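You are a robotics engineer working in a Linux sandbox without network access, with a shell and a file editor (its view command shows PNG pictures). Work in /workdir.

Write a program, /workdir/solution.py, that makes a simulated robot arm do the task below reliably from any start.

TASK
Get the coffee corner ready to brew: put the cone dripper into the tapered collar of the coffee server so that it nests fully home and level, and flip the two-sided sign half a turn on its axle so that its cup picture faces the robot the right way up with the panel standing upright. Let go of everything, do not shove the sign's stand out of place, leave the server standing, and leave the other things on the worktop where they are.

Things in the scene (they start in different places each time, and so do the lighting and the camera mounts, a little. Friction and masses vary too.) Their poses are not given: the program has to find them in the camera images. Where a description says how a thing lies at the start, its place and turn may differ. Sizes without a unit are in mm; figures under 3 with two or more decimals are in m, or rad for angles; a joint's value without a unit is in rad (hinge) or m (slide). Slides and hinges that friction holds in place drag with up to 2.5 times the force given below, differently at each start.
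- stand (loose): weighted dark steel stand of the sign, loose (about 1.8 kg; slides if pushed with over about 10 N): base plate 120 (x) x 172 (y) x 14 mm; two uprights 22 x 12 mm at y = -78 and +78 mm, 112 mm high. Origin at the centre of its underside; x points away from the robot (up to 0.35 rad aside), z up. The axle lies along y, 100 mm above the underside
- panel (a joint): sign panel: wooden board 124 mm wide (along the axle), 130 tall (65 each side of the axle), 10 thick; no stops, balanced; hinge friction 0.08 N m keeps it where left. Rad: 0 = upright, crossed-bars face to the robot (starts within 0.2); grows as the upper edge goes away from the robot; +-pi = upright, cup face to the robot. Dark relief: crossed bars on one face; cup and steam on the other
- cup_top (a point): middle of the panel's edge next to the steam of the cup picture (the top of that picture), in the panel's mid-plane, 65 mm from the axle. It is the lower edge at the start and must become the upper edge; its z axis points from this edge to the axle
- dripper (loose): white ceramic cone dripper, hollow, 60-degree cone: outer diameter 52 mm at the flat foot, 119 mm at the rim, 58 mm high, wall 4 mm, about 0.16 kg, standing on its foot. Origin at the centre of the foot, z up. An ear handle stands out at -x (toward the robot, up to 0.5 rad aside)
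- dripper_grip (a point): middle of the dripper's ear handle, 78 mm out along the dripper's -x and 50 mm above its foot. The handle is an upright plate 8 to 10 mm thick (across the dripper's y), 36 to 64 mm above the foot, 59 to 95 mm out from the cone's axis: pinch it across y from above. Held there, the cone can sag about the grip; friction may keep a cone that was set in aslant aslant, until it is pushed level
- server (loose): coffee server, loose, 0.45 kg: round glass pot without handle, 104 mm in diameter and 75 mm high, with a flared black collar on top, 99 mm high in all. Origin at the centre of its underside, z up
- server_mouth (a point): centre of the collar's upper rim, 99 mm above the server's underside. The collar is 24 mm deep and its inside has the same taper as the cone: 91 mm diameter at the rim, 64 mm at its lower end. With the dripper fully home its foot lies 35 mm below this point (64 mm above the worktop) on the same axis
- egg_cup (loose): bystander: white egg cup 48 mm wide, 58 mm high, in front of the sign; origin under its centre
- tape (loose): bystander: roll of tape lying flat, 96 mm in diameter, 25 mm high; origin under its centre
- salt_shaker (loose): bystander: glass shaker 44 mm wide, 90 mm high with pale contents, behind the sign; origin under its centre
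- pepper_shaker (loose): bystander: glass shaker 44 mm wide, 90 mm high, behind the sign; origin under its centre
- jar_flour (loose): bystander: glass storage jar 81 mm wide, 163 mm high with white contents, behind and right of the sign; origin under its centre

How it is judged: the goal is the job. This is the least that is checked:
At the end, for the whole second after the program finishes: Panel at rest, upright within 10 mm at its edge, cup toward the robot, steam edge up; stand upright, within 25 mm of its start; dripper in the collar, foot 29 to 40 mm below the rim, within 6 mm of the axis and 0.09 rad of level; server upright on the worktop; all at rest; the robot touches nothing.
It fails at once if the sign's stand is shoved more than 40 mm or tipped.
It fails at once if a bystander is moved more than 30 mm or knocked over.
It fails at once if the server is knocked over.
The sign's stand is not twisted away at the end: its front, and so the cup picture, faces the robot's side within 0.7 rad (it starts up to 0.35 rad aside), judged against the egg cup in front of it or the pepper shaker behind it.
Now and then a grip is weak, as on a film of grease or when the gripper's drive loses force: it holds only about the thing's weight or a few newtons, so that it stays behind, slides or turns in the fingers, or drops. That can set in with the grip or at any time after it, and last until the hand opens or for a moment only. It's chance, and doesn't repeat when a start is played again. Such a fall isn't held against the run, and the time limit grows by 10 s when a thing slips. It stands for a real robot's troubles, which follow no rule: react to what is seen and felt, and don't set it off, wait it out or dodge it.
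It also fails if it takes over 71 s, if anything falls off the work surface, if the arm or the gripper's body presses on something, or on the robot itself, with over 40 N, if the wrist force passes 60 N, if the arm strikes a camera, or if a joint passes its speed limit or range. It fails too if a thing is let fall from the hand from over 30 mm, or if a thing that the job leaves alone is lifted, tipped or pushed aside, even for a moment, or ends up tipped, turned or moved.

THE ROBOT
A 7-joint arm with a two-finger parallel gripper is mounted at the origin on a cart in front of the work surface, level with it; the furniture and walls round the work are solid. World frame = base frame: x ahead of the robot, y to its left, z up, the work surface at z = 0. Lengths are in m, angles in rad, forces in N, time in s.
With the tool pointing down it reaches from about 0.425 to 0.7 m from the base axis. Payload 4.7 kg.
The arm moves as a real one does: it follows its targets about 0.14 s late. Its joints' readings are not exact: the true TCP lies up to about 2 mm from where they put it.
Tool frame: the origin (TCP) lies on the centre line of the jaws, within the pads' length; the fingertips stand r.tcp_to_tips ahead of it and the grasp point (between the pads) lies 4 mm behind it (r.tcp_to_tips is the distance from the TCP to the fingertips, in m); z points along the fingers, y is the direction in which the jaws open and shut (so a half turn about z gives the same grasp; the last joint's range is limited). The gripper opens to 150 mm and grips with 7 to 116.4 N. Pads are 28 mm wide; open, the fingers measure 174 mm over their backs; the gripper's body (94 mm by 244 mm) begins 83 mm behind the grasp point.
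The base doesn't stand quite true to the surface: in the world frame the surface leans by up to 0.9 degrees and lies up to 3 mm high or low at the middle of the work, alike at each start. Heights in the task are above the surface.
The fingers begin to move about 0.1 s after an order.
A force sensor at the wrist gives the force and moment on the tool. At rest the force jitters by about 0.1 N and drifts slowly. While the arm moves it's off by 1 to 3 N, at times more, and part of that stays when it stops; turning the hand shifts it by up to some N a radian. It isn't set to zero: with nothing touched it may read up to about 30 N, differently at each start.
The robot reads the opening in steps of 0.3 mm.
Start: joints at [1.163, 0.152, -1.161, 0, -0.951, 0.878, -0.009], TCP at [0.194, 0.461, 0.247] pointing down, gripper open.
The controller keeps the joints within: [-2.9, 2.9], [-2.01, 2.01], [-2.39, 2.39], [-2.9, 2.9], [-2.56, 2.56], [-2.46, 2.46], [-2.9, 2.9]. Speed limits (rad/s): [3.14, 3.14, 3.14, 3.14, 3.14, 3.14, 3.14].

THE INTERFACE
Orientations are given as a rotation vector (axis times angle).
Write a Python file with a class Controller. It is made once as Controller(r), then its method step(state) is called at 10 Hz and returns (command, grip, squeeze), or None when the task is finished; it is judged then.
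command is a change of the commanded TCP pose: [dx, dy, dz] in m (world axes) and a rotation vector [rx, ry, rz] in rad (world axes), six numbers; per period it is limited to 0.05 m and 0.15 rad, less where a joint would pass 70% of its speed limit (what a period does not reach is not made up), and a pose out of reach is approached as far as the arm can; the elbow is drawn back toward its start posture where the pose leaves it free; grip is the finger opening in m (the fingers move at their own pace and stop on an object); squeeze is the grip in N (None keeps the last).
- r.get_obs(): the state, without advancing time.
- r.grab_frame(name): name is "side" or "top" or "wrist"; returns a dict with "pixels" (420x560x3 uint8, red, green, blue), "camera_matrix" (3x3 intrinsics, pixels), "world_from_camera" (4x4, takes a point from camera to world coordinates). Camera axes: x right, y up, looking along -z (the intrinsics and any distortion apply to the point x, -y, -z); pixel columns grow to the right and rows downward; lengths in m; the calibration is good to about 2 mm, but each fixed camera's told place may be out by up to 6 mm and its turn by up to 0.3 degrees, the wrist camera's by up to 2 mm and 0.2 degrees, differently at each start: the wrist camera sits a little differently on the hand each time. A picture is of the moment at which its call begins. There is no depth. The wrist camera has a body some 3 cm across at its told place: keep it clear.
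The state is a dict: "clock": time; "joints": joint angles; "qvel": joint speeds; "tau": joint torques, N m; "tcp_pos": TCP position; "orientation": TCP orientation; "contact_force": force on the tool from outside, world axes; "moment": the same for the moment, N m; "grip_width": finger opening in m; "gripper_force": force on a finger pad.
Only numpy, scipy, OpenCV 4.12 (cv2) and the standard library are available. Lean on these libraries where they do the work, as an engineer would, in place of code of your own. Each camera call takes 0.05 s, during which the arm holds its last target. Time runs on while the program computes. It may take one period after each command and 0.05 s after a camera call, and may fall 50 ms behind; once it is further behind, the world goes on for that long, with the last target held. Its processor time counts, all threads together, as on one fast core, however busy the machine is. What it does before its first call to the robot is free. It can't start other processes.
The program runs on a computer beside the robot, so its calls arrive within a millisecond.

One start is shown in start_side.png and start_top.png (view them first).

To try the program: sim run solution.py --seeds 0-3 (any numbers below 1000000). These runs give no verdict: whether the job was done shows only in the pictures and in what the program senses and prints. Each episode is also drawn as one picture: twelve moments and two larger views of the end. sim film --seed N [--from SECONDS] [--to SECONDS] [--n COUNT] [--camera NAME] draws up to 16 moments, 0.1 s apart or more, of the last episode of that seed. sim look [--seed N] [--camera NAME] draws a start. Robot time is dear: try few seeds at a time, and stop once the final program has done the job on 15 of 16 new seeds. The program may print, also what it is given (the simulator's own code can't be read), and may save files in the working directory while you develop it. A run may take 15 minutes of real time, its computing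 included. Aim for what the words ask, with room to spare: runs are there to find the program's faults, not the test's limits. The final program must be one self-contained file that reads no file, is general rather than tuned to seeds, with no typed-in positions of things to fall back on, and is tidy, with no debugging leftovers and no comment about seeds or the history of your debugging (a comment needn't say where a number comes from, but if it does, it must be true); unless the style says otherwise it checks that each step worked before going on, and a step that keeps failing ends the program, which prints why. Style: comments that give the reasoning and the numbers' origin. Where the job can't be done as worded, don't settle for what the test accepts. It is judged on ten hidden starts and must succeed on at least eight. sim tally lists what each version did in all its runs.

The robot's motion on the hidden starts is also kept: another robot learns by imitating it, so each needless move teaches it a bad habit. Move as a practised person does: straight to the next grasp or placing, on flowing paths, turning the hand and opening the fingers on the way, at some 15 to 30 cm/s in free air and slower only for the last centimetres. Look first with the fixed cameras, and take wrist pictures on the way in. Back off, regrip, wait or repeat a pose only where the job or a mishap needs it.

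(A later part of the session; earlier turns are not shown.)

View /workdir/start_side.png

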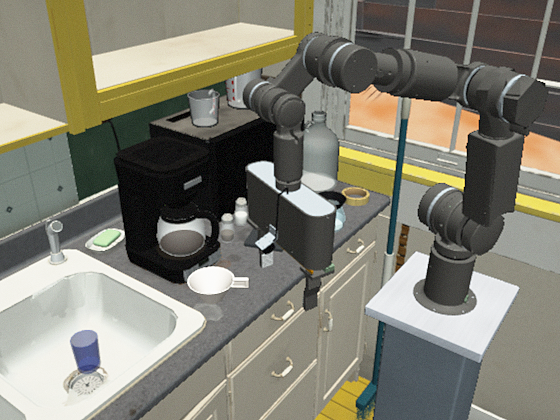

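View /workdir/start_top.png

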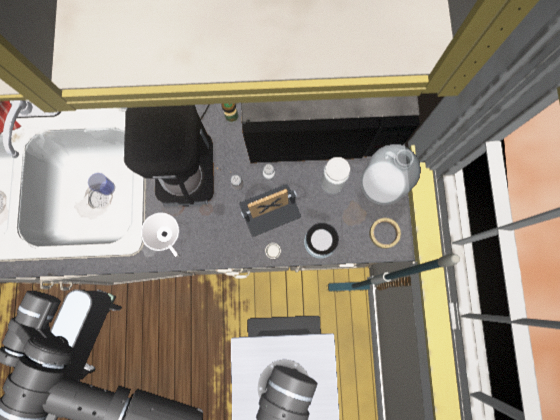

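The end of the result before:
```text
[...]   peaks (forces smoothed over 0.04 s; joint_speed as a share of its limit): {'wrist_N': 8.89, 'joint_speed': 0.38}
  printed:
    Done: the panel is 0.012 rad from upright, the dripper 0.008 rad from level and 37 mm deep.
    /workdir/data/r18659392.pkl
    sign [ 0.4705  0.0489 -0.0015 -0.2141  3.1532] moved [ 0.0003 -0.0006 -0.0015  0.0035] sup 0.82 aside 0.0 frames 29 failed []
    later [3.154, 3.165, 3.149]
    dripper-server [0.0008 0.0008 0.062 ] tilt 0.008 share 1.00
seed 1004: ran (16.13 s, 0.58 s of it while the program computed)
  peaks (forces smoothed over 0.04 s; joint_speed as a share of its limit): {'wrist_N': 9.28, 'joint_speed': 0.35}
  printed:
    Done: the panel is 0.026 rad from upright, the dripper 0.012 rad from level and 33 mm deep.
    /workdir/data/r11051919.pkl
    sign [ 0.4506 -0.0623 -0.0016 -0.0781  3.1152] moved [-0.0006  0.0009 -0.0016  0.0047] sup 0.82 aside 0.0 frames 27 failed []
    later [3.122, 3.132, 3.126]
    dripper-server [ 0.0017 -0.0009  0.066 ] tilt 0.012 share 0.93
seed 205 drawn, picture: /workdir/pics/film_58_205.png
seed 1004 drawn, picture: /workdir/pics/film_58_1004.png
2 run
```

```bash
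cd /workdir; python3 dev/show.py data/r18659392.pkl li 9.3 13; sim tally | tail -4
```

View /workdir/m.png

View /workdir/pics/film_58_1004.png

```text
9.38 [ 0.542 -0.035  0.046 -0.618  0.1  ] [ 0.5389 -0.0325  0.0632] [-0.6 -1.1 -1.6] 0.1241 0  st_dripper/grasp/move/
9.48 [ 0.543 -0.036  0.046 -0.618  0.1  ] [ 0.5397 -0.0344  0.0525] [-0.9 -0.2 -3. ] 0.1241 0  st_dripper/grasp/move/
9.58 [ 0.543 -0.036  0.046 -0.618  0.1  ] [ 0.5418 -0.0355  0.0478] [-0.9 -0.3 -1.9] 0.1241 0  nest_dripper/grasp/
9.68 [ 0.543 -0.036  0.046 -0.618  0.1  ] [ 0.5425 -0.0358  0.0462] [-1.  -0.2 -1.8] 0.1241 0  nest_dripper/grasp/
9.78 [ 0.543 -0.036  0.046 -0.618  0.1  ] [ 0.5428 -0.0359  0.0459] [-0.9 -0.4 -1.5] 0.1105 0  nest_dripper/grasp/
9.88 [ 0.543 -0.036  0.046 -0.618  0.1  ] [ 0.5427 -0.0359  0.0456] [-1.2 -0.3 -1.5] 0.0895 0  nest_dripper/grasp/
9.98 [ 0.543 -0.036  0.046 -0.618  0.1  ] [ 0.5426 -0.0359  0.0455] [-1.  -0.3 -1.6] 0.0678 0  nest_dripper/grasp/
10.08 [ 0.543 -0.036  0.046 -0.618  0.1  ] [ 0.5425 -0.0359  0.0454] [-1.1 -0.1 -1.5] 0.0458 0  nest_dripper/grasp/
10.18 [ 0.543 -0.036  0.046 -0.618  0.1  ] [ 0.5425 -0.0359  0.0454] [-1.2 -0.3 -1.4] 0.0237 0  nest_dripper/grasp/
10.28 [ 0.542 -0.035  0.049 -0.618  0.1  ] [ 0.5429 -0.0357  0.0454] [-0.7  1.4 -1.6] 0.0095 90 [79.3, 2.1, -53.0, 0.098] st_dripper/carry/move/
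10.43 [ 0.541 -0.034  0.056 -0.618  0.1  ] [ 0.5429 -0.0357  0.0454] [-1.1 -0.2 -1.7] 0.0095 90 [79.3, 2.1, -53.0, 0.098] st_dripper/carry/move/
10.53 [ 0.539 -0.033  0.068 -0.618  0.099] [ 0.5429 -0.0357  0.0454] [-1.  -0.1 -1.7] 0.0095 90 [79.4, 2.3, -52.9, 0.096] st_dripper/carry/move/
10.68 [ 0.537 -0.032  0.08  -0.618  0.099] [ 0.5377 -0.0357  0.0486] [-0.5 -0.3 -4.7] 0.0095 90 [79.4, 2.3, -52.9, 0.096] st_dripper/carry/move/
10.78 [ 0.532 -0.028  0.108 -0.618  0.099] [ 0.5353 -0.0351  0.0581] [-1.9 -0.3 -3.1] 0.0095 90 [79.3, 2.3, -53.1, 0.098] st_dripper/carry/move/
10.93 [ 0.528 -0.025  0.133 -0.617  0.099] [ 0.5367 -0.0329  0.0779] [ 0.1 -0.6 -5.8] 0.0095 90 [79.3, 2.3, -53.1, 0.098] st_dripper/carry/move/
11.03 [ 0.523 -0.02   0.157 -0.613  0.099] [ 0.5314 -0.0301  0.0976] [-2.6 -1.  -4.3] 0.0095 90 [79.3, 2.3, -53.1, 0.098] st_dripper/carry/move/
11.13 [ 0.512 -0.007  0.184 -0.595  0.1  ] [ 0.5303 -0.0266  0.1241] [-0.1 -1.5 -1.4] 0.0095 90 [79.4, 2.4, -52.9, 0.099] st_dripper/carry/move/
11.28 [ 0.502  0.008  0.201 -0.571  0.1  ] [ 0.5247 -0.0202  0.155 ] [ 2.2 -2.6 -2.8] 0.0095 90 [79.4, 2.4, -52.9, 0.099] st_dripper/carry/move/
11.38 [ 0.491  0.025  0.216 -0.542  0.1  ] [ 0.5141 -0.0104  0.1739] [-2.  -0.4 -3.3] 0.0095 90 [79.4, 2.4, -52.9, 0.099] st_dripper/carry/move/
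11.48 [ 0.476  0.054  0.234 -0.495  0.1  ] [0.5066 0.0038 0.1944] [-0.5 -0.7 -1.7] 0.0095 90 [79.4, 2.4, -52.9, 0.099] st_dripper/carry/move/
11.63 [ 0.466  0.074  0.242 -0.461  0.1  ] [0.4931 0.0283 0.2145] [ 2.1  0.1 -4.7] 0.0095 90 [79.4, 2.4, -52.9, 0.099] st_dripper/carry/move/
11.73 [ 0.456  0.096  0.249 -0.426  0.099] [0.4804 0.0451 0.227 ] [-3.1 -4.3 -3.8] 0.0095 90 [79.4, 2.4, -52.9, 0.099] st_dripper/carry/move/
11.83 [ 0.443  0.129  0.254 -0.371  0.098] [0.4701 0.0699 0.2388] [-1.2 -1.6 -1.3] 0.0095 90 [79.4, 2.4, -53.0, 0.096] st_dripper/carry/move/
11.98 [ 0.434  0.152  0.256 -0.334  0.098] [0.4559 0.1017 0.2478] [-0.1 -2.2 -2.3] 0.0095 90 [79.4, 2.4, -53.0, 0.096] st_dripper/carry/move/
12.08 [ 0.426  0.174  0.256 -0.297  0.097] [0.4479 0.1161 0.2519] [ 0.3 -8.2 -2.6] 0.0095 90 [79.4, 2.4, -53.0, 0.096] st_dripper/carry/move/
12.18 [ 0.415  0.208  0.256 -0.241  0.097] [0.4374 0.1456 0.2548] [-0.5 -3.1 -2. ] 0.0095 90 [79.4, 2.4, -52.8, 0.098] st_dripper/carry/move/
12.33 [ 0.404  0.242  0.252 -0.185  0.098] [0.4251 0.1766 0.2567] [-1.3  0.2 -3.7] 0.0095 90 [79.4, 2.5, -52.8, 0.099] st_dripper/carry/move/
12.48 [ 0.399  0.264  0.246 -0.148  0.098] [0.4138 0.2065 0.2585] [ 0.5 -4.9 -2.1] 0.0095 90 [79.4, 2.5, -52.8, 0.099] st_dripper/carry/move/
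12.58 [ 0.394  0.286  0.237 -0.112  0.098] [0.4049 0.2315 0.2554] [-1.1  1.2 -2.5] 0.0095 90 [79.4, 2.5, -52.8, 0.099] st_dripper/carry/move/
12.68 [ 0.389  0.317  0.217 -0.062  0.098] [0.3965 0.2558 0.2501] [-0.9  0.9 -1.8] 0.0095 90 [79.4, 2.5, -52.8, 0.098] st_dripper/carry/move/
12.83 [ 0.388  0.334  0.2   -0.033  0.098] [0.3863 0.2877 0.2397] [-2.5 -1.6 -1.3] 0.0095 90 [79.4, 2.5, -52.8, 0.098] st_dripper/carry/move/
12.93 [ 0.388  0.345  0.184 -0.015  0.098] [0.3879 0.3067 0.2276] [-0.2 -0.7 -3.5] 0.0095 90 [79.4, 2.5, -52.8, 0.098] st_dripper/carry/move/
version 22, dev/debug.py: 1 runs, on seeds 200; peak wrist force 10 N, highest fall 0 mm, largest shift of a thing to be left alone 1 mm
version 23, solution.py: 4 runs, on seeds 204-207; peak wrist force 11 N, highest fall 0 mm, largest shift of a thing to be left alone 1 mm
version 24, dev/debug.py: 2 runs, on seeds 205,1004; peak wrist force 9 N, highest fall 0 mm, largest shift of a thing to be left alone 1 mm
The program as it stands hasn't run.
```

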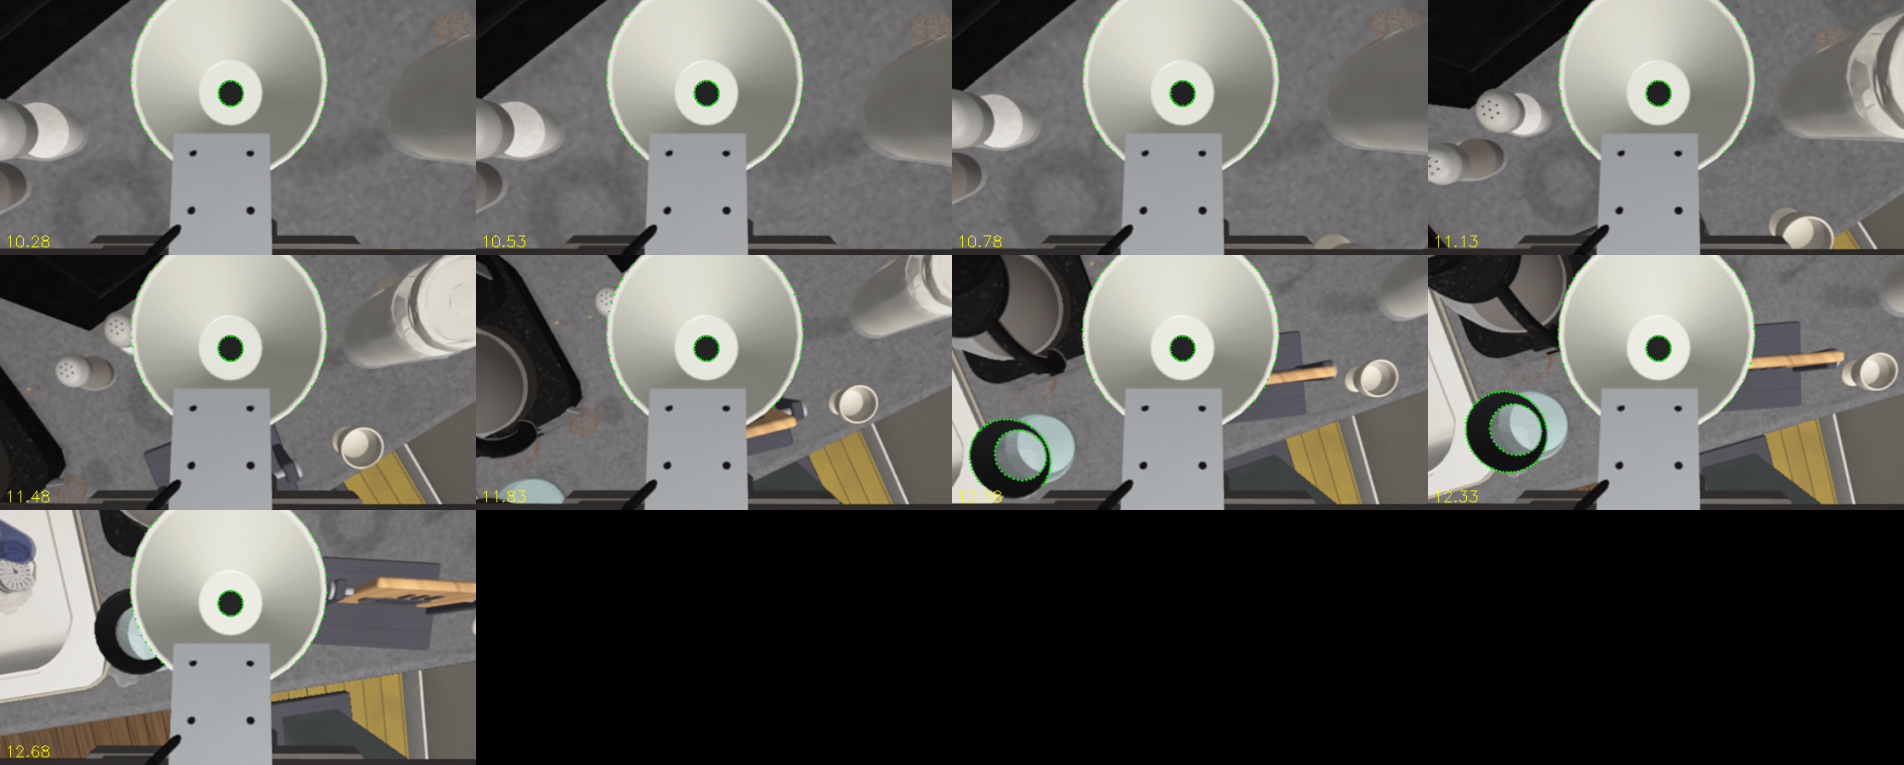

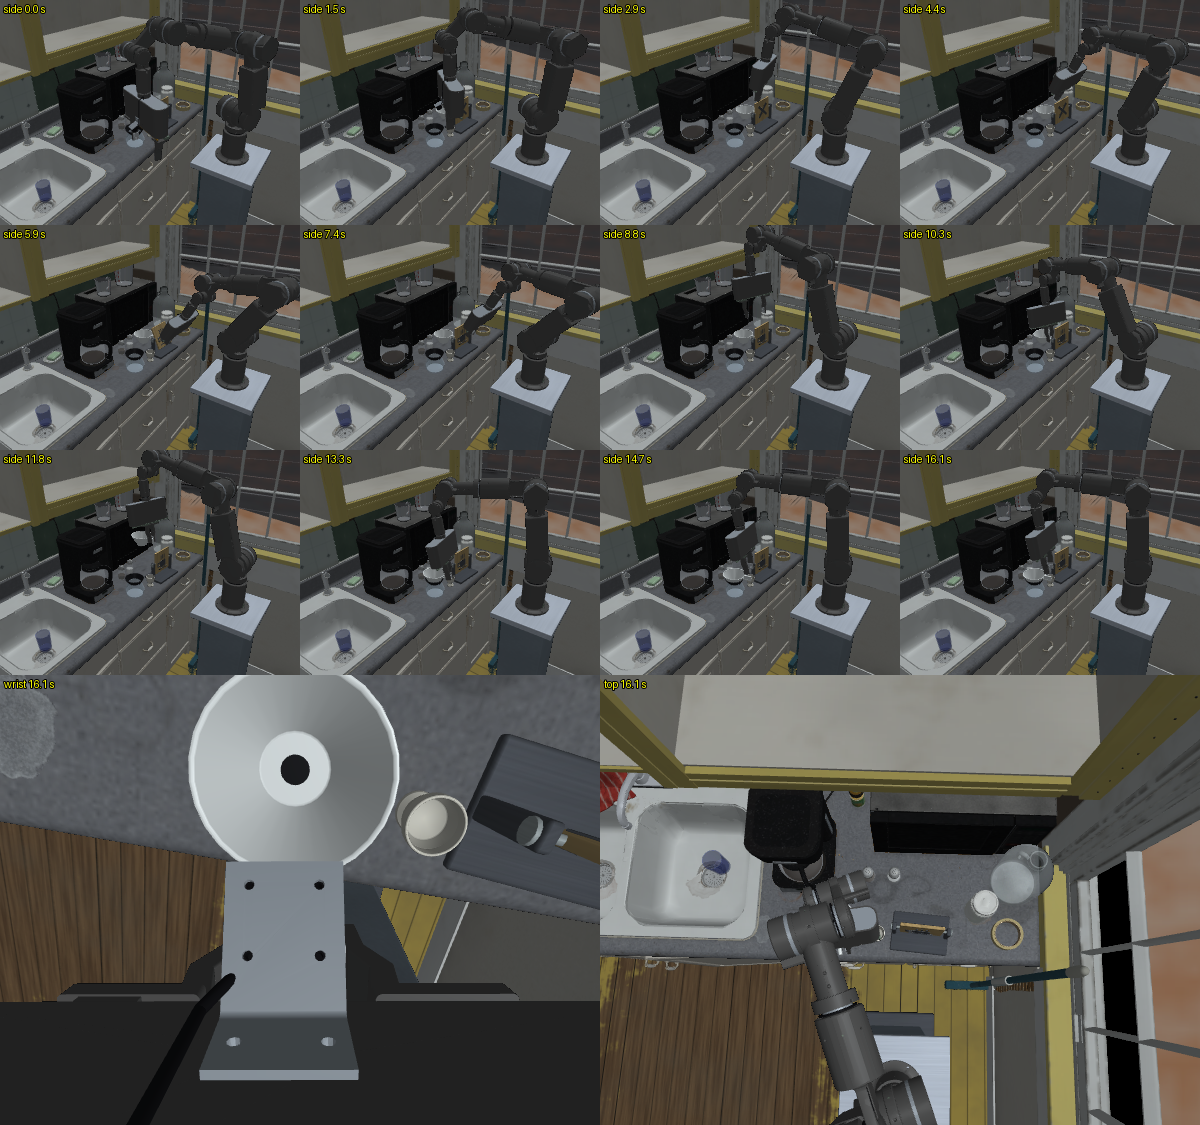

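```bash
cd /workdir; sim run dev/debug.py --seeds 1101,1120 | tee /tmp/o; f=$(grep -o '/workdir/data/r[0-9]*.pkl' /tmp/o|head -1); python3 dev/show.py $f l 9.5 13.2;python3 dev/show.py $f i 9.5 13.2; sim tally | tail -3
```

View /workdir/m.png

```text
seed 1101: ran (15.82 s, 0.42 s of it while the program computed)
  peaks (forces smoothed over 0.04 s; joint_speed as a share of its limit): {'wrist_N': 11.4, 'joint_speed': 0.37}
  printed:
    Done: the panel is 0.023 rad from upright, the dripper 0.011 rad from level and 34 mm deep.
    /workdir/data/r97937751.pkl
    sign [ 0.5669  0.0658 -0.0019  0.2823  3.1648] moved [-0.0012 -0.0003 -0.0019  0.0012] sup 0.86 aside 0.03 frames 28 failed [(0.5, 'Dripper', 0.0), (0.6, 'Dripper', 0.0)]
    later [3.165, 3.164, 3.16]
    dripper-server [ 0.0004 -0.0001  0.0647] tilt 0.011 share 1.00
seed 1120: ran (16.39 s, 0.49 s of it while the program computed)
  peaks (forces smoothed over 0.04 s; joint_speed as a share of its limit): {'wrist_N': 9.21, 'joint_speed': 0.58}
  printed:
    Done: the panel is 0.016 rad from upright, the dripper 0.007 rad from level and 36 mm deep.
    /workdir/data/r90770456.pkl
    sign [ 0.5221 -0.0156 -0.0034  0.1453  3.1573] moved [ 0.002  -0.0006 -0.0034  0.0089] sup 0.87 aside 0.0 frames 26 failed [(2.0, 'Sign', 0.47)]
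    later [3.161, 3.163, 3.155, 3.158]
    dripper-server [ 0.0021 -0.0013  0.0632] tilt 0.007 share 0.50
seed 1101 drawn, picture: /workdir/pics/film_60_1101.png
seed 1120 drawn, picture: /workdir/pics/film_60_1120.png
2 run
9.56 [ 0.409  0.279  0.046 -0.015 -0.   ] [0.4115 0.2756 0.0458] [ 2.5 -1.5  0. ] 0.0105 1  nest_dripper/grasp/
9.66 [ 0.408  0.279  0.049 -0.015 -0.   ] [0.4116 0.2754 0.0458] [ 3.9 -3.9  0.4] 0.0095 90 [77.6, 1.6, -47.4, 0.003] st_dripper/carry/move/
9.81 [ 0.407  0.279  0.056 -0.015 -0.   ] [0.4105 0.277  0.0458] [ 3.4 -3.6  1.2] 0.0095 90 [77.6, 1.6, -47.4, 0.003] st_dripper/carry/move/
9.91 [ 0.404  0.279  0.068 -0.015 -0.001] [0.4098 0.278  0.0458] [ 3.3 -3.5  0.8] 0.0095 90 [77.7, 1.6, -47.5, 0.001] st_dripper/carry/move/
10.06 [ 0.402  0.279  0.08  -0.015 -0.001] [0.4053 0.2774 0.049 ] [ 3.1 -2.8 -3.4] 0.0095 90 [77.7, 1.6, -47.5, 0.001] st_dripper/carry/move/
10.16 [ 0.396  0.279  0.108 -0.015 -0.001] [0.3999 0.2751 0.0588] [ 0.4 -5.  -2.6] 0.0095 90 [77.6, 1.7, -47.7, 0.002] st_dripper/carry/move/
10.31 [ 0.392  0.279  0.131 -0.015 -0.001] [0.4023 0.2789 0.0778] [ 3.8 -3.3 -3.8] 0.0095 90 [77.6, 1.7, -47.7, 0.002] st_dripper/carry/move/
10.41 [ 0.388  0.276  0.149 -0.014 -0.001] [0.3978 0.2786 0.0984] [ 3.4 -2.6 -1.4] 0.0095 90 [77.6, 1.7, -47.7, 0.002] st_dripper/carry/move/
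10.51 [ 0.385  0.266  0.164 -0.013 -0.   ] [0.3925 0.2776 0.1223] [ 2.6 -2.6 -2. ] 0.0095 90 [77.6, 1.8, -47.7, 0.003] st_dripper/carry/move/
10.66 [ 0.384  0.254  0.17  -0.011 -0.   ] [0.3893 0.2768 0.1465] [ 4.  -2.1 -1.7] 0.0095 90 [77.6, 1.8, -47.7, 0.003] st_dripper/carry/move/
10.76 [ 0.383  0.235  0.172 -0.009 -0.   ] [0.3858 0.2729 0.1578] [ 2.7 -2.1 -1.3] 0.0095 90 [77.6, 1.8, -47.7, 0.003] st_dripper/carry/move/
10.86 [ 0.383  0.197  0.174 -0.004  0.   ] [0.3826 0.2633 0.1675] [ 2.4 -2.  -1.5] 0.0095 90 [77.5, 1.9, -47.7, 0.003] st_dripper/carry/move/
11.01 [0.383 0.17  0.175 0.    0.   ] [0.386  0.2369 0.1749] [ 3.3 -2.8 -2. ] 0.0095 90 [77.5, 1.9, -47.7, 0.003] st_dripper/carry/move/
11.11 [0.383 0.143 0.176 0.004 0.001] [0.3848 0.2116 0.1765] [ 2.9 -3.3 -1.5] 0.0095 90 [77.5, 1.9, -47.7, 0.003] st_dripper/carry/move/
11.21 [0.383 0.103 0.177 0.009 0.001] [0.3834 0.1785 0.1776] [ 1.7 -2.9 -1.8] 0.0095 90 [77.5, 1.8, -47.6, 0.004] st_dripper/carry/move/
11.36 [0.382 0.077 0.178 0.013 0.001] [0.3846 0.1417 0.179 ] [ 5.1 -4.5 -1.4] 0.0095 90 [77.5, 1.8, -47.6, 0.004] st_dripper/carry/move/
11.46 [0.382 0.051 0.179 0.017 0.001] [0.3835 0.1185 0.18  ] [ 3.8 -4.2 -0.3] 0.0095 90 [77.5, 1.8, -47.6, 0.004] st_dripper/carry/move/
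11.56 [0.382 0.013 0.18  0.022 0.002] [0.3835 0.0839 0.181 ] [ 2.2 -4.6 -1.3] 0.0095 90 [77.6, 1.8, -47.6, 0.003] st_dripper/carry/move/
11.71 [ 0.382 -0.023  0.181  0.027  0.002] [0.3825 0.0518 0.1821] [ 2.2  0.9 -1.2] 0.0095 90 [77.6, 1.8, -47.6, 0.004] st_dripper/carry/move/
11.86 [ 0.382 -0.048  0.182  0.03   0.003] [0.3823 0.0165 0.1833] [ 3.   3.6 -0.4] 0.0095 90 [77.6, 1.8, -47.6, 0.004] st_dripper/carry/move/
11.96 [ 0.381 -0.071  0.182  0.033  0.003] [ 0.3823 -0.0109  0.1839] [ 4.1 -1.6 -0.1] 0.0095 90 [77.6, 1.8, -47.6, 0.004] st_dripper/carry/move/
12.06 [ 0.382 -0.095  0.178  0.037  0.003] [ 0.3803 -0.0387  0.1837] [ 2.2 -3.2 -2.3] 0.0095 90 [77.6, 1.8, -47.4, 0.001] st_dripper/carry/move/
12.21 [ 0.382 -0.104  0.172  0.038  0.002] [ 0.3759 -0.0719  0.1822] [ 2.5 -5.2 -1.4] 0.0095 90 [77.6, 1.8, -47.4, 0.001] st_dripper/carry/move/
12.31 [ 0.384 -0.109  0.16   0.039  0.002] [ 0.3761 -0.0855  0.1795] [ 3.3 -4.9 -1.3] 0.0095 90 [77.6, 1.8, -47.4, 0.001] st_dripper/carry/move/
12.41 [ 0.386 -0.111  0.137  0.039  0.003] [ 0.3765 -0.1002  0.1755] [ 0.7 -3.2 -2.9] 0.0095 90 [77.6, 1.9, -47.6, 0.003] st_dripper/carry/move/
12.56 [ 0.387 -0.111  0.128  0.039  0.003] [ 0.3869 -0.1116  0.1642] [ 3.2 -4.2  0.6] 0.0095 90 [77.6, 1.9, -47.6, 0.003] st_dripper/carry/move/
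12.66 [ 0.387 -0.111  0.123  0.039  0.003] [ 0.3874 -0.1097  0.1463] [ 3.8 -0.6 -3.8] 0.0095 90 [77.6, 1.9, -47.6, 0.003] st_dripper/carry/move/
12.76 [ 0.388 -0.111  0.119  0.039  0.003] [ 0.3836 -0.1088  0.1328] [ 0.2 -3.4 -1.4] 0.0095 90 [77.6, 1.9, -47.6, 0.003] st_dripper/carry/move/
12.86 [ 0.388 -0.111  0.115  0.039  0.003] [ 0.386  -0.1096  0.1255] [ 3.2 -3.6 -1.4] 0.0095 90 [77.6, 1.9, -47.6, 0.003] st_dripper/carry/move/
12.96 [ 0.388 -0.111  0.113  0.039  0.003] [ 0.3874 -0.11    0.1207] [ 3.1 -3.2 -1.3] 0.0095 90 [77.6, 1.9, -47.6, 0.003] st_dripper/carry/move/
13.06 [ 0.388 -0.111  0.112  0.039  0.003] [ 0.3879 -0.1102  0.1166] [ 2.8 -3.1 -1.9] 0.0095 90 [77.6, 1.9, -47.6, 0.003] nest_dripper/seat/
13.16 [ 0.388 -0.111  0.112  0.039  0.003] [ 0.3882 -0.1104  0.1139] [ 2.8 -3.2 -1.8] 0.0095 90 [77.6, 1.9, -47.6, 0.003] nest_dripper/seat/
version 23, solution.py: 4 runs, on seeds 204-207; peak wrist force 11 N, highest fall 0 mm, largest shift of a thing to be left alone 1 mm
version 24, dev/debug.py: 4 runs, on seeds 205,1004,1101,1120; peak wrist force 11 N, highest fall 0 mm, largest shift of a thing to be left alone 1 mm
The program as it stands hasn't run.
```

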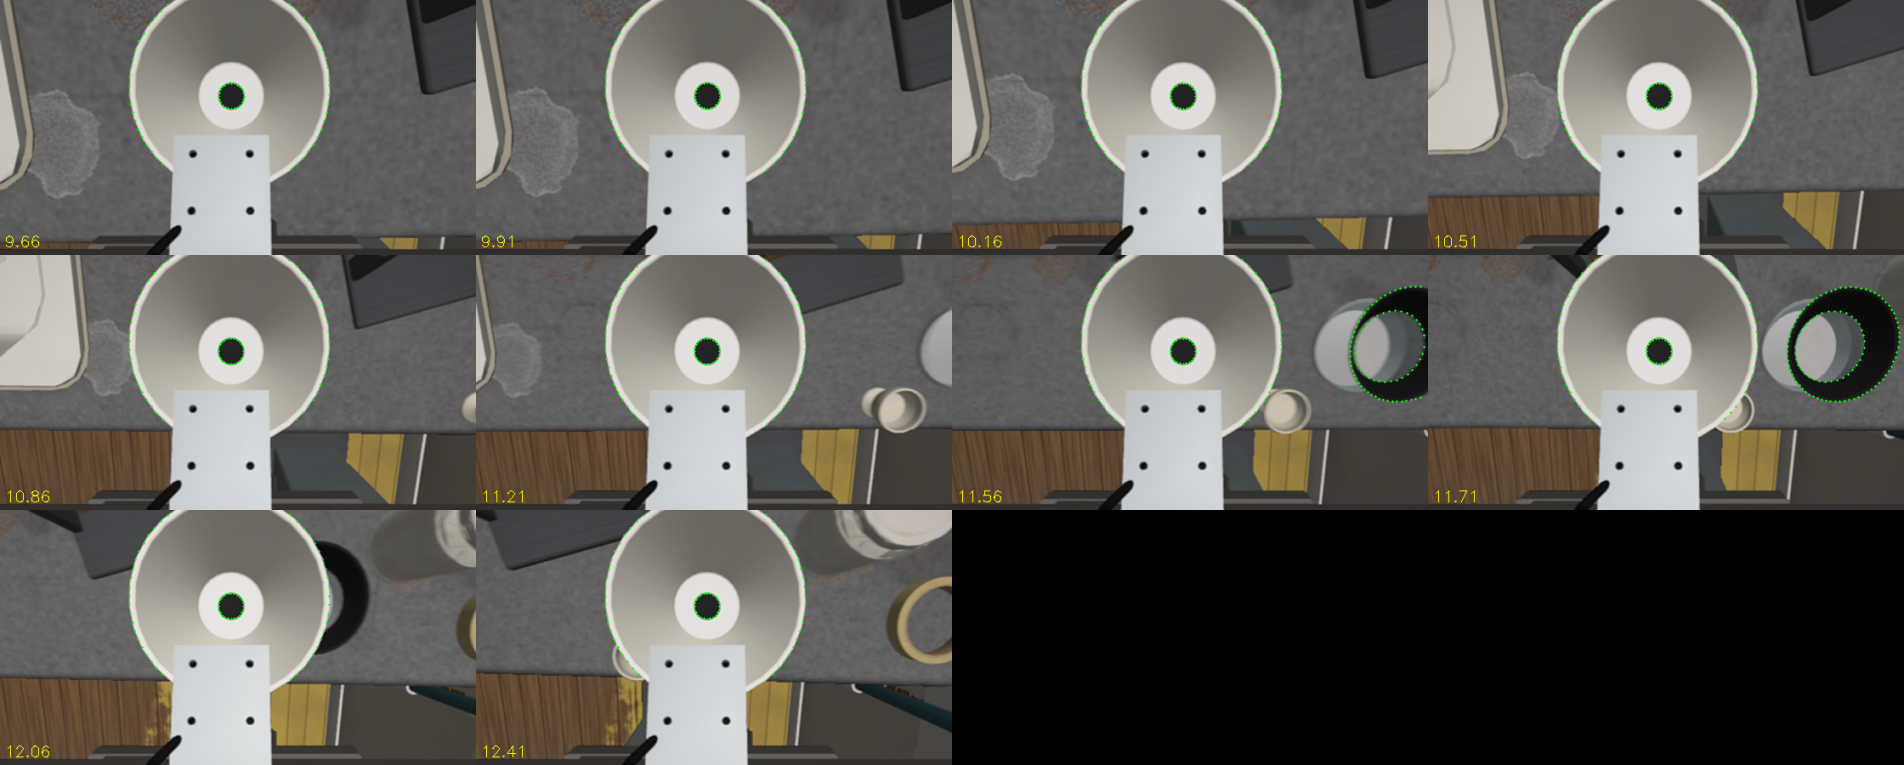

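```bash
cd /workdir; awk 'length>100{print FILENAME": "FNR}' solution.py; python3 -m pyflakes solution.py; grep -n -i -E 'seed|debug|pickle|open\(' solution.py; md5sum solution.py; sim run solution.py --seeds 300-303
```

```text
7d6f5ba770b38dea589504583044214e  solution.py
seed 300: ran (16.07 s, 0.37 s of it while the program computed)
  peaks (forces smoothed over 0.04 s; joint_speed as a share of its limit): {'wrist_N': 8.82, 'joint_speed': 0.66}
  printed:
    Done: the panel is 0.004 rad from upright, the dripper 0.015 rad from level and 34 mm deep.
seed 301: ran (17.01 s, 0.41 s of it while the program computed)
  peaks (forces smoothed over 0.04 s; joint_speed as a share of its limit): {'wrist_N': 10.83, 'joint_speed': 0.45}
  printed:
    Done: the panel is 0.013 rad from upright, the dripper 0.014 rad from level and 34 mm deep.
seed 302: ran (18.29 s, 0.39 s of it while the program computed)
  peaks (forces smoothed over 0.04 s; joint_speed as a share of its limit): {'wrist_N': 7.57, 'joint_speed': 0.52}
  printed:
    The dripper slipped.
    The dripper is not home yet.
    Done: the panel is 0.026 rad from upright, the dripper 0.008 rad from level and 37 mm deep.
seed 303: ran (16.72 s, 0.37 s of it while the program computed)
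  peaks (forces smoothed over 0.04 s; joint_speed as a share of its limit): {'wrist_N': 10.57, 'joint_speed': 0.48}
  printed:
    Done: the panel is 0.019 rad from upright, the dripper 0.011 rad from level and 32 mm deep.
seed 300 drawn, picture: /workdir/pics/film_64_300.png
seed 301 drawn, picture: /workdir/pics/film_64_301.png
seed 302 drawn, picture: /workdir/pics/film_64_302.png
seed 303 drawn, picture: /workdir/pics/film_64_303.png
4 run
```

View /workdir/pics/film_64_302.png

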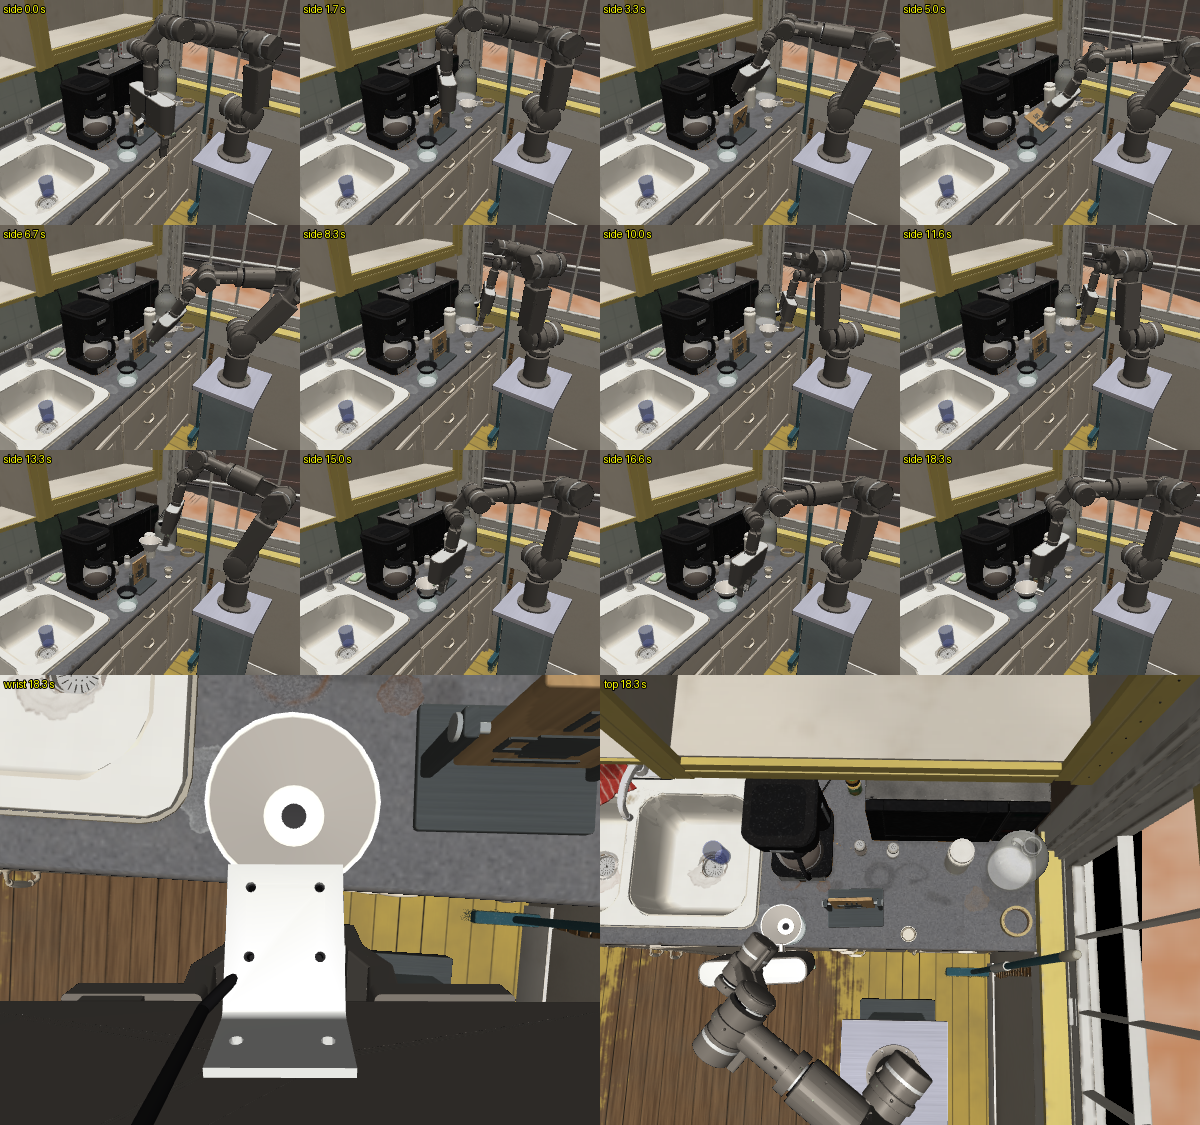

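```bash
cd /workdir; sim run solution.py --seeds 304-307
```

```text
seed 304: ran (15.96 s, 0.31 s of it while the program computed)
  peaks (forces smoothed over 0.04 s; joint_speed as a share of its limit): {'wrist_N': 10.14, 'joint_speed': 0.45}
  printed:
    Done: the panel is 0.020 rad from upright, the dripper 0.008 rad from level and 35 mm deep.
seed 305: ran (16.14 s, 0.34 s of it while the program computed)
  peaks (forces smoothed over 0.04 s; joint_speed as a share of its limit): {'wrist_N': 9.42, 'joint_speed': 0.46}
  printed:
    Done: the panel is 0.006 rad from upright, the dripper 0.013 rad from level and 34 mm deep.
seed 306: ran (17.1 s, 0.3 s of it while the program computed)
  peaks (forces smoothed over 0.04 s; joint_speed as a share of its limit): {'wrist_N': 8.67, 'joint_speed': 0.57}
  printed:
    Done: the panel is 0.017 rad from upright, the dripper 0.012 rad from level and 35 mm deep.
seed 307: ran (16.09 s, 0.39 s of it while the program computed)
  peaks (forces smoothed over 0.04 s; joint_speed as a share of its limit): {'wrist_N': 6.77, 'joint_speed': 0.44}
  printed:
    Done: the panel is 0.023 rad from upright, the dripper 0.008 rad from level and 35 mm deep.
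seed 304 drawn, picture: /workdir/pics/film_68_304.png
seed 305 drawn, picture: /workdir/pics/film_68_305.png
seed 306 drawn, picture: /workdir/pics/film_68_306.png
seed 307 drawn, picture: /workdir/pics/film_68_307.png
4 run
```

```bash
cd /workdir; sim run solution.py --seeds 308-311
```

```text
seed 308: ran (16.07 s, 0.38 s of it while the program computed)
  peaks (forces smoothed over 0.04 s; joint_speed as a share of its limit): {'wrist_N': 8.74, 'joint_speed': 0.55}
  printed:
    Done: the panel is 0.039 rad from upright, the dripper 0.011 rad from level and 34 mm deep.
seed 309: ran (17.22 s, 0.37 s of it while the program computed)
  peaks (forces smoothed over 0.04 s; joint_speed as a share of its limit): {'wrist_N': 8.25, 'joint_speed': 0.51}
  printed:
    The dripper slipped.
    The dripper is not home yet.
    Done: the panel is 0.026 rad from upright, the dripper 0.008 rad from level and 35 mm deep.
seed 310: ran (17.84 s, 0.44 s of it while the program computed)
  peaks (forces smoothed over 0.04 s; joint_speed as a share of its limit): {'wrist_N': 10.91, 'joint_speed': 0.46}
  printed:
    The dripper slipped.
    The dripper is not home yet.
    Done: the panel is 0.033 rad from upright, the dripper 0.011 rad from level and 34 mm deep.
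seed 311: ran (16.43 s, 0.38 s of it while the program computed)
  peaks (forces smoothed over 0.04 s; joint_speed as a share of its limit): {'wrist_N': 7.48, 'joint_speed': 0.5}
  printed:
    Done: the panel is 0.027 rad from upright, the dripper 0.009 rad from level and 35 mm deep.
seed 308 drawn, picture: /workdir/pics/film_72_308.png
seed 309 drawn, picture: /workdir/pics/film_72_309.png
seed 310 drawn, picture: /workdir/pics/film_72_310.png
seed 311 drawn, picture: /workdir/pics/film_72_311.png
4 run
```

```bash
cd /workdir; sim run solution.py --seeds 312-315; sim tally | tail -7; python3 - <<'E'
import cv2,glob,numpy as np
t=[]
for s in range(300,316):
    im=cv2.imread(glob.glob(f'pics/film_*_{s}.png')[0])
    side=cv2.resize(im[520:640,980:1120],(280,240),interpolation=2);w=cv2.resize(im[675:1000,:600],(443,240),interpolation=3)
    mid=cv2.resize(im[295:415,980:1120],(280,240),interpolation=2)
    x=np.hstack([mid,side,w]);cv2.putText(x,str(s),(5,22),0,.8,(0,255,255),2);t.append(x)
for k in (0,1): cv2.imwrite(f'/tmp/end{k}.png',np.vstack([np.hstack(t[i:i+2]) for i in range(8*k,8*k+8,2)]))
E
```

View /tmp/end0.png

View /tmp/end1.png

```text
seed 312: ran (17.73 s, 0.33 s of it while the program computed)
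  peaks (forces smoothed over 0.04 s; joint_speed as a share of its limit): {'wrist_N': 9.25, 'joint_speed': 0.5}
  printed:
    Done: the panel is 0.024 rad from upright, the dripper 0.017 rad from level and 34 mm deep.
seed 313: ran (17.22 s, 0.42 s of it while the program computed)
  peaks (forces smoothed over 0.04 s; joint_speed as a share of its limit): {'wrist_N': 7.98, 'joint_speed': 0.45}
  printed:
    Done: the panel is 0.025 rad from upright, the dripper 0.014 rad from level and 33 mm deep.
seed 314: ran (15.9 s, 0.35 s of it while the program computed)
  peaks (forces smoothed over 0.04 s; joint_speed as a share of its limit): {'wrist_N': 8.19, 'joint_speed': 0.32}
  printed:
    Done: the panel is 0.006 rad from upright, the dripper 0.009 rad from level and 32 mm deep.
seed 315: ran (15.7 s, 0.35 s of it while the program computed)
  peaks (forces smoothed over 0.04 s; joint_speed as a share of its limit): {'wrist_N': 9.24, 'joint_speed': 0.31}
  printed:
    Done: the panel is 0.005 rad from upright, the dripper 0.009 rad from level and 35 mm deep.
seed 312 drawn, picture: /workdir/pics/film_76_312.png
seed 313 drawn, picture: /workdir/pics/film_76_313.png
seed 314 drawn, picture: /workdir/pics/film_76_314.png
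seed 315 drawn, picture: /workdir/pics/film_76_315.png
4 run
version 19, dev/odd.py: 2 runs, on seeds 111-112; peak wrist force 7 N, highest fall 0 mm, largest shift of a thing to be left alone 0 mm
version 20, dev/odd.py: 2 runs, on seeds 111-112; peak wrist force 11 N, highest fall 0 mm, largest shift of a thing to be left alone 2 mm
version 21, solution.py: 4 runs, on seeds 200-203; peak wrist force 10 N, highest fall 0 mm, largest shift of a thing to be left alone 1 mm
version 22, dev/debug.py: 1 runs, on seeds 200; peak wrist force 10 N, highest fall 0 mm, largest shift of a thing to be left alone 1 mm
version 23, solution.py: 4 runs, on seeds 204-207; peak wrist force 11 N, highest fall 0 mm, largest shift of a thing to be left alone 1 mm
version 24, dev/debug.py: 4 runs, on seeds 205,1004,1101,1120; peak wrist force 11 N, highest fall 0 mm, largest shift of a thing to be left alone 1 mm
version 25, solution.py as it stands: 16 runs, on seeds 300-315; peak wrist force 11 N, highest fall 0 mm, largest shift of a thing to be left alone 1 mm
```

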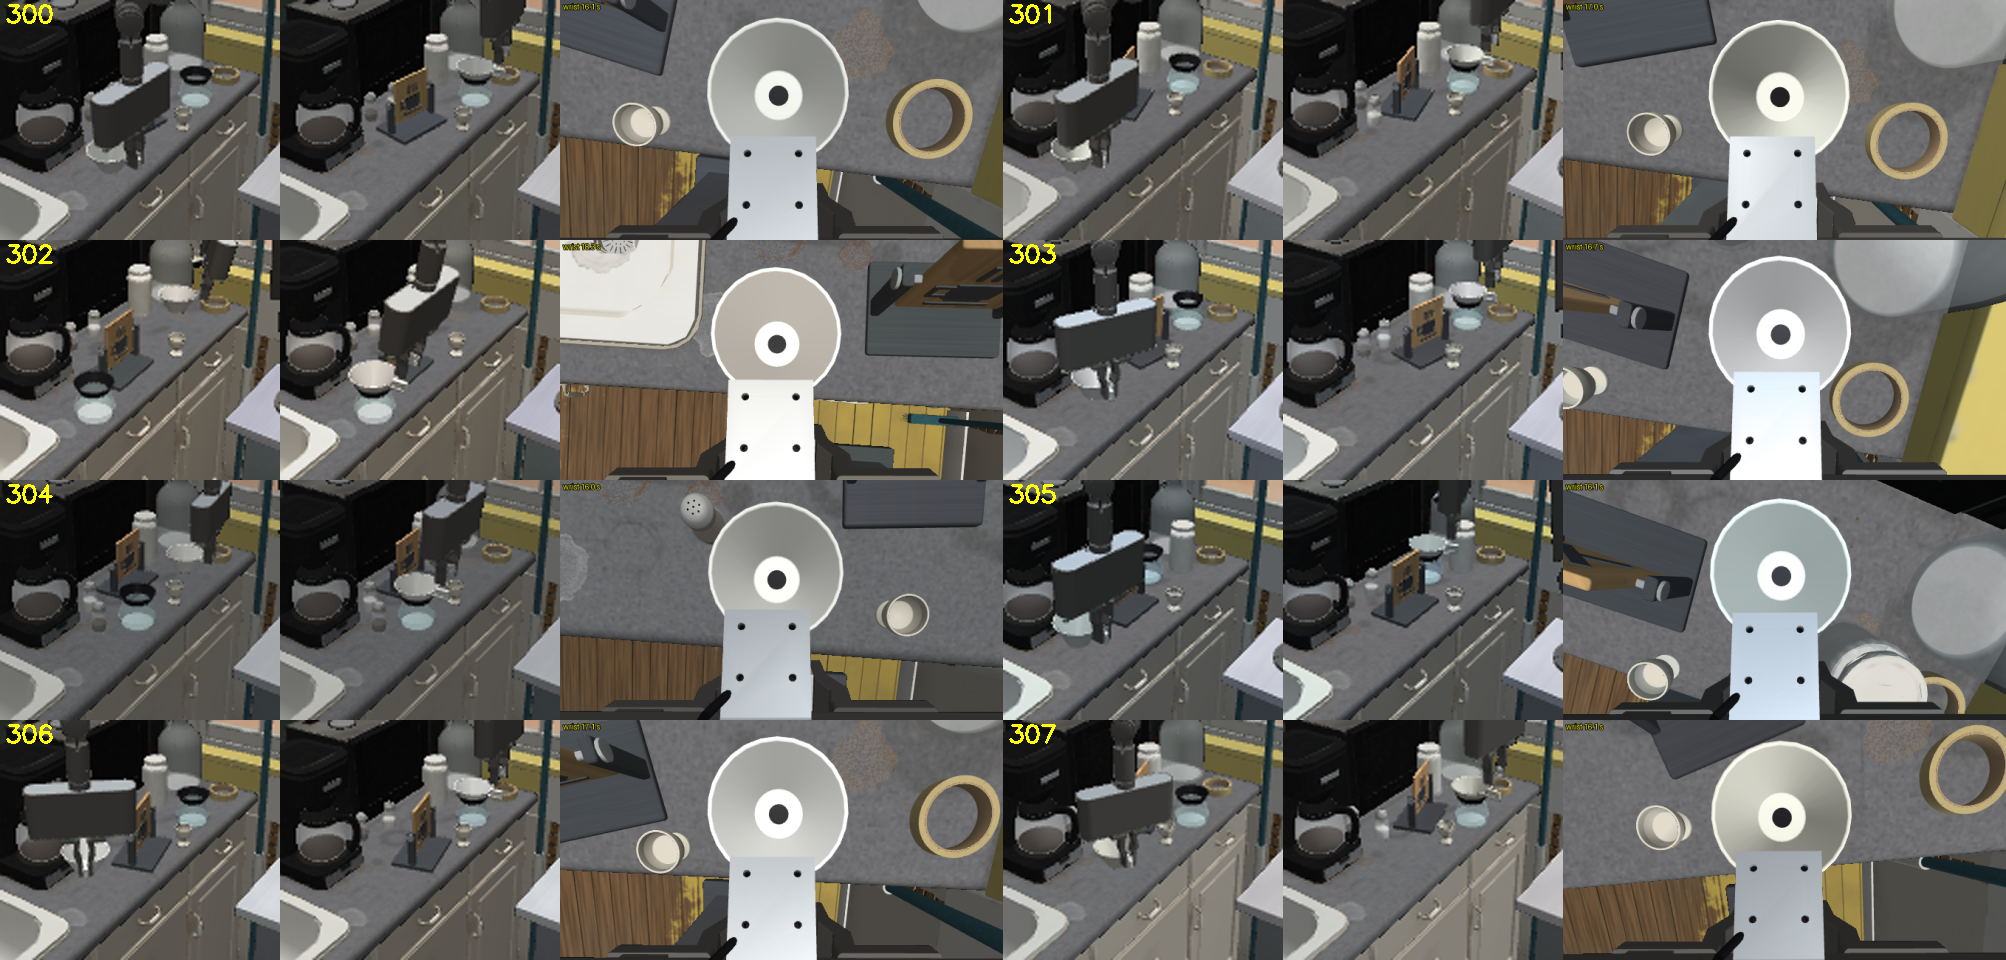

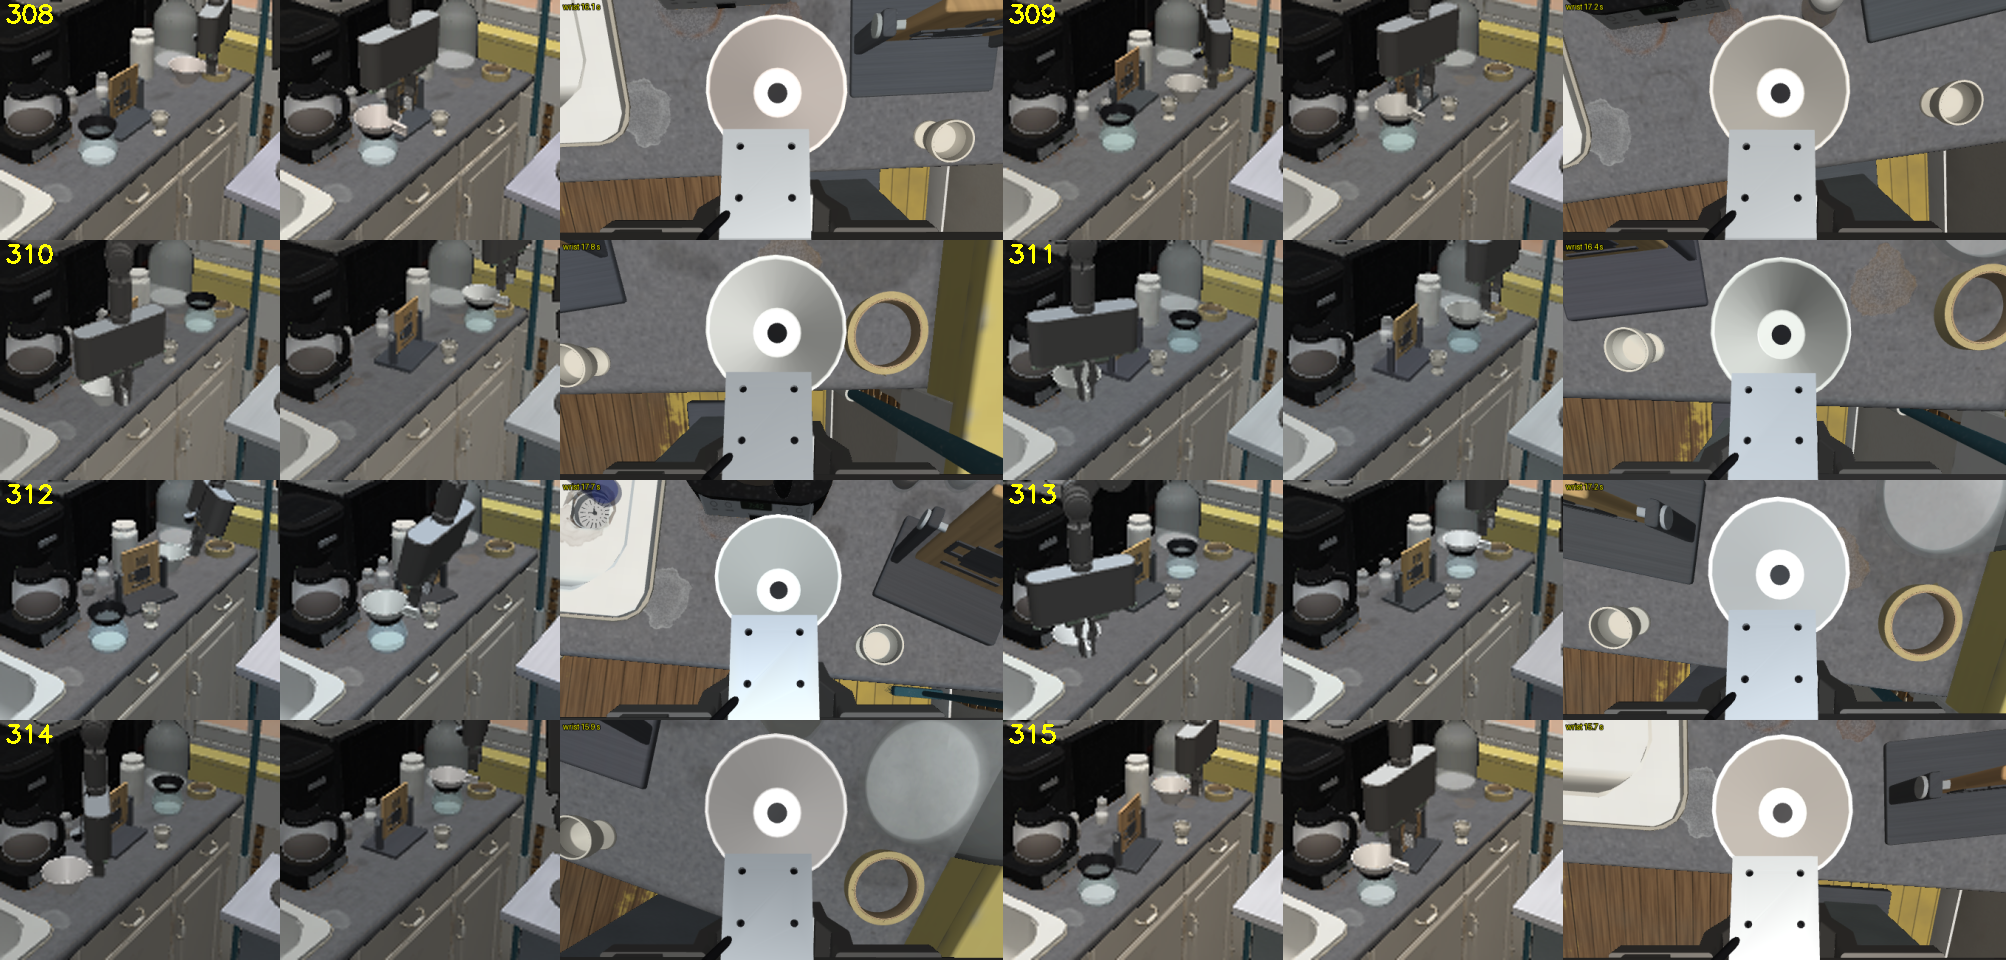

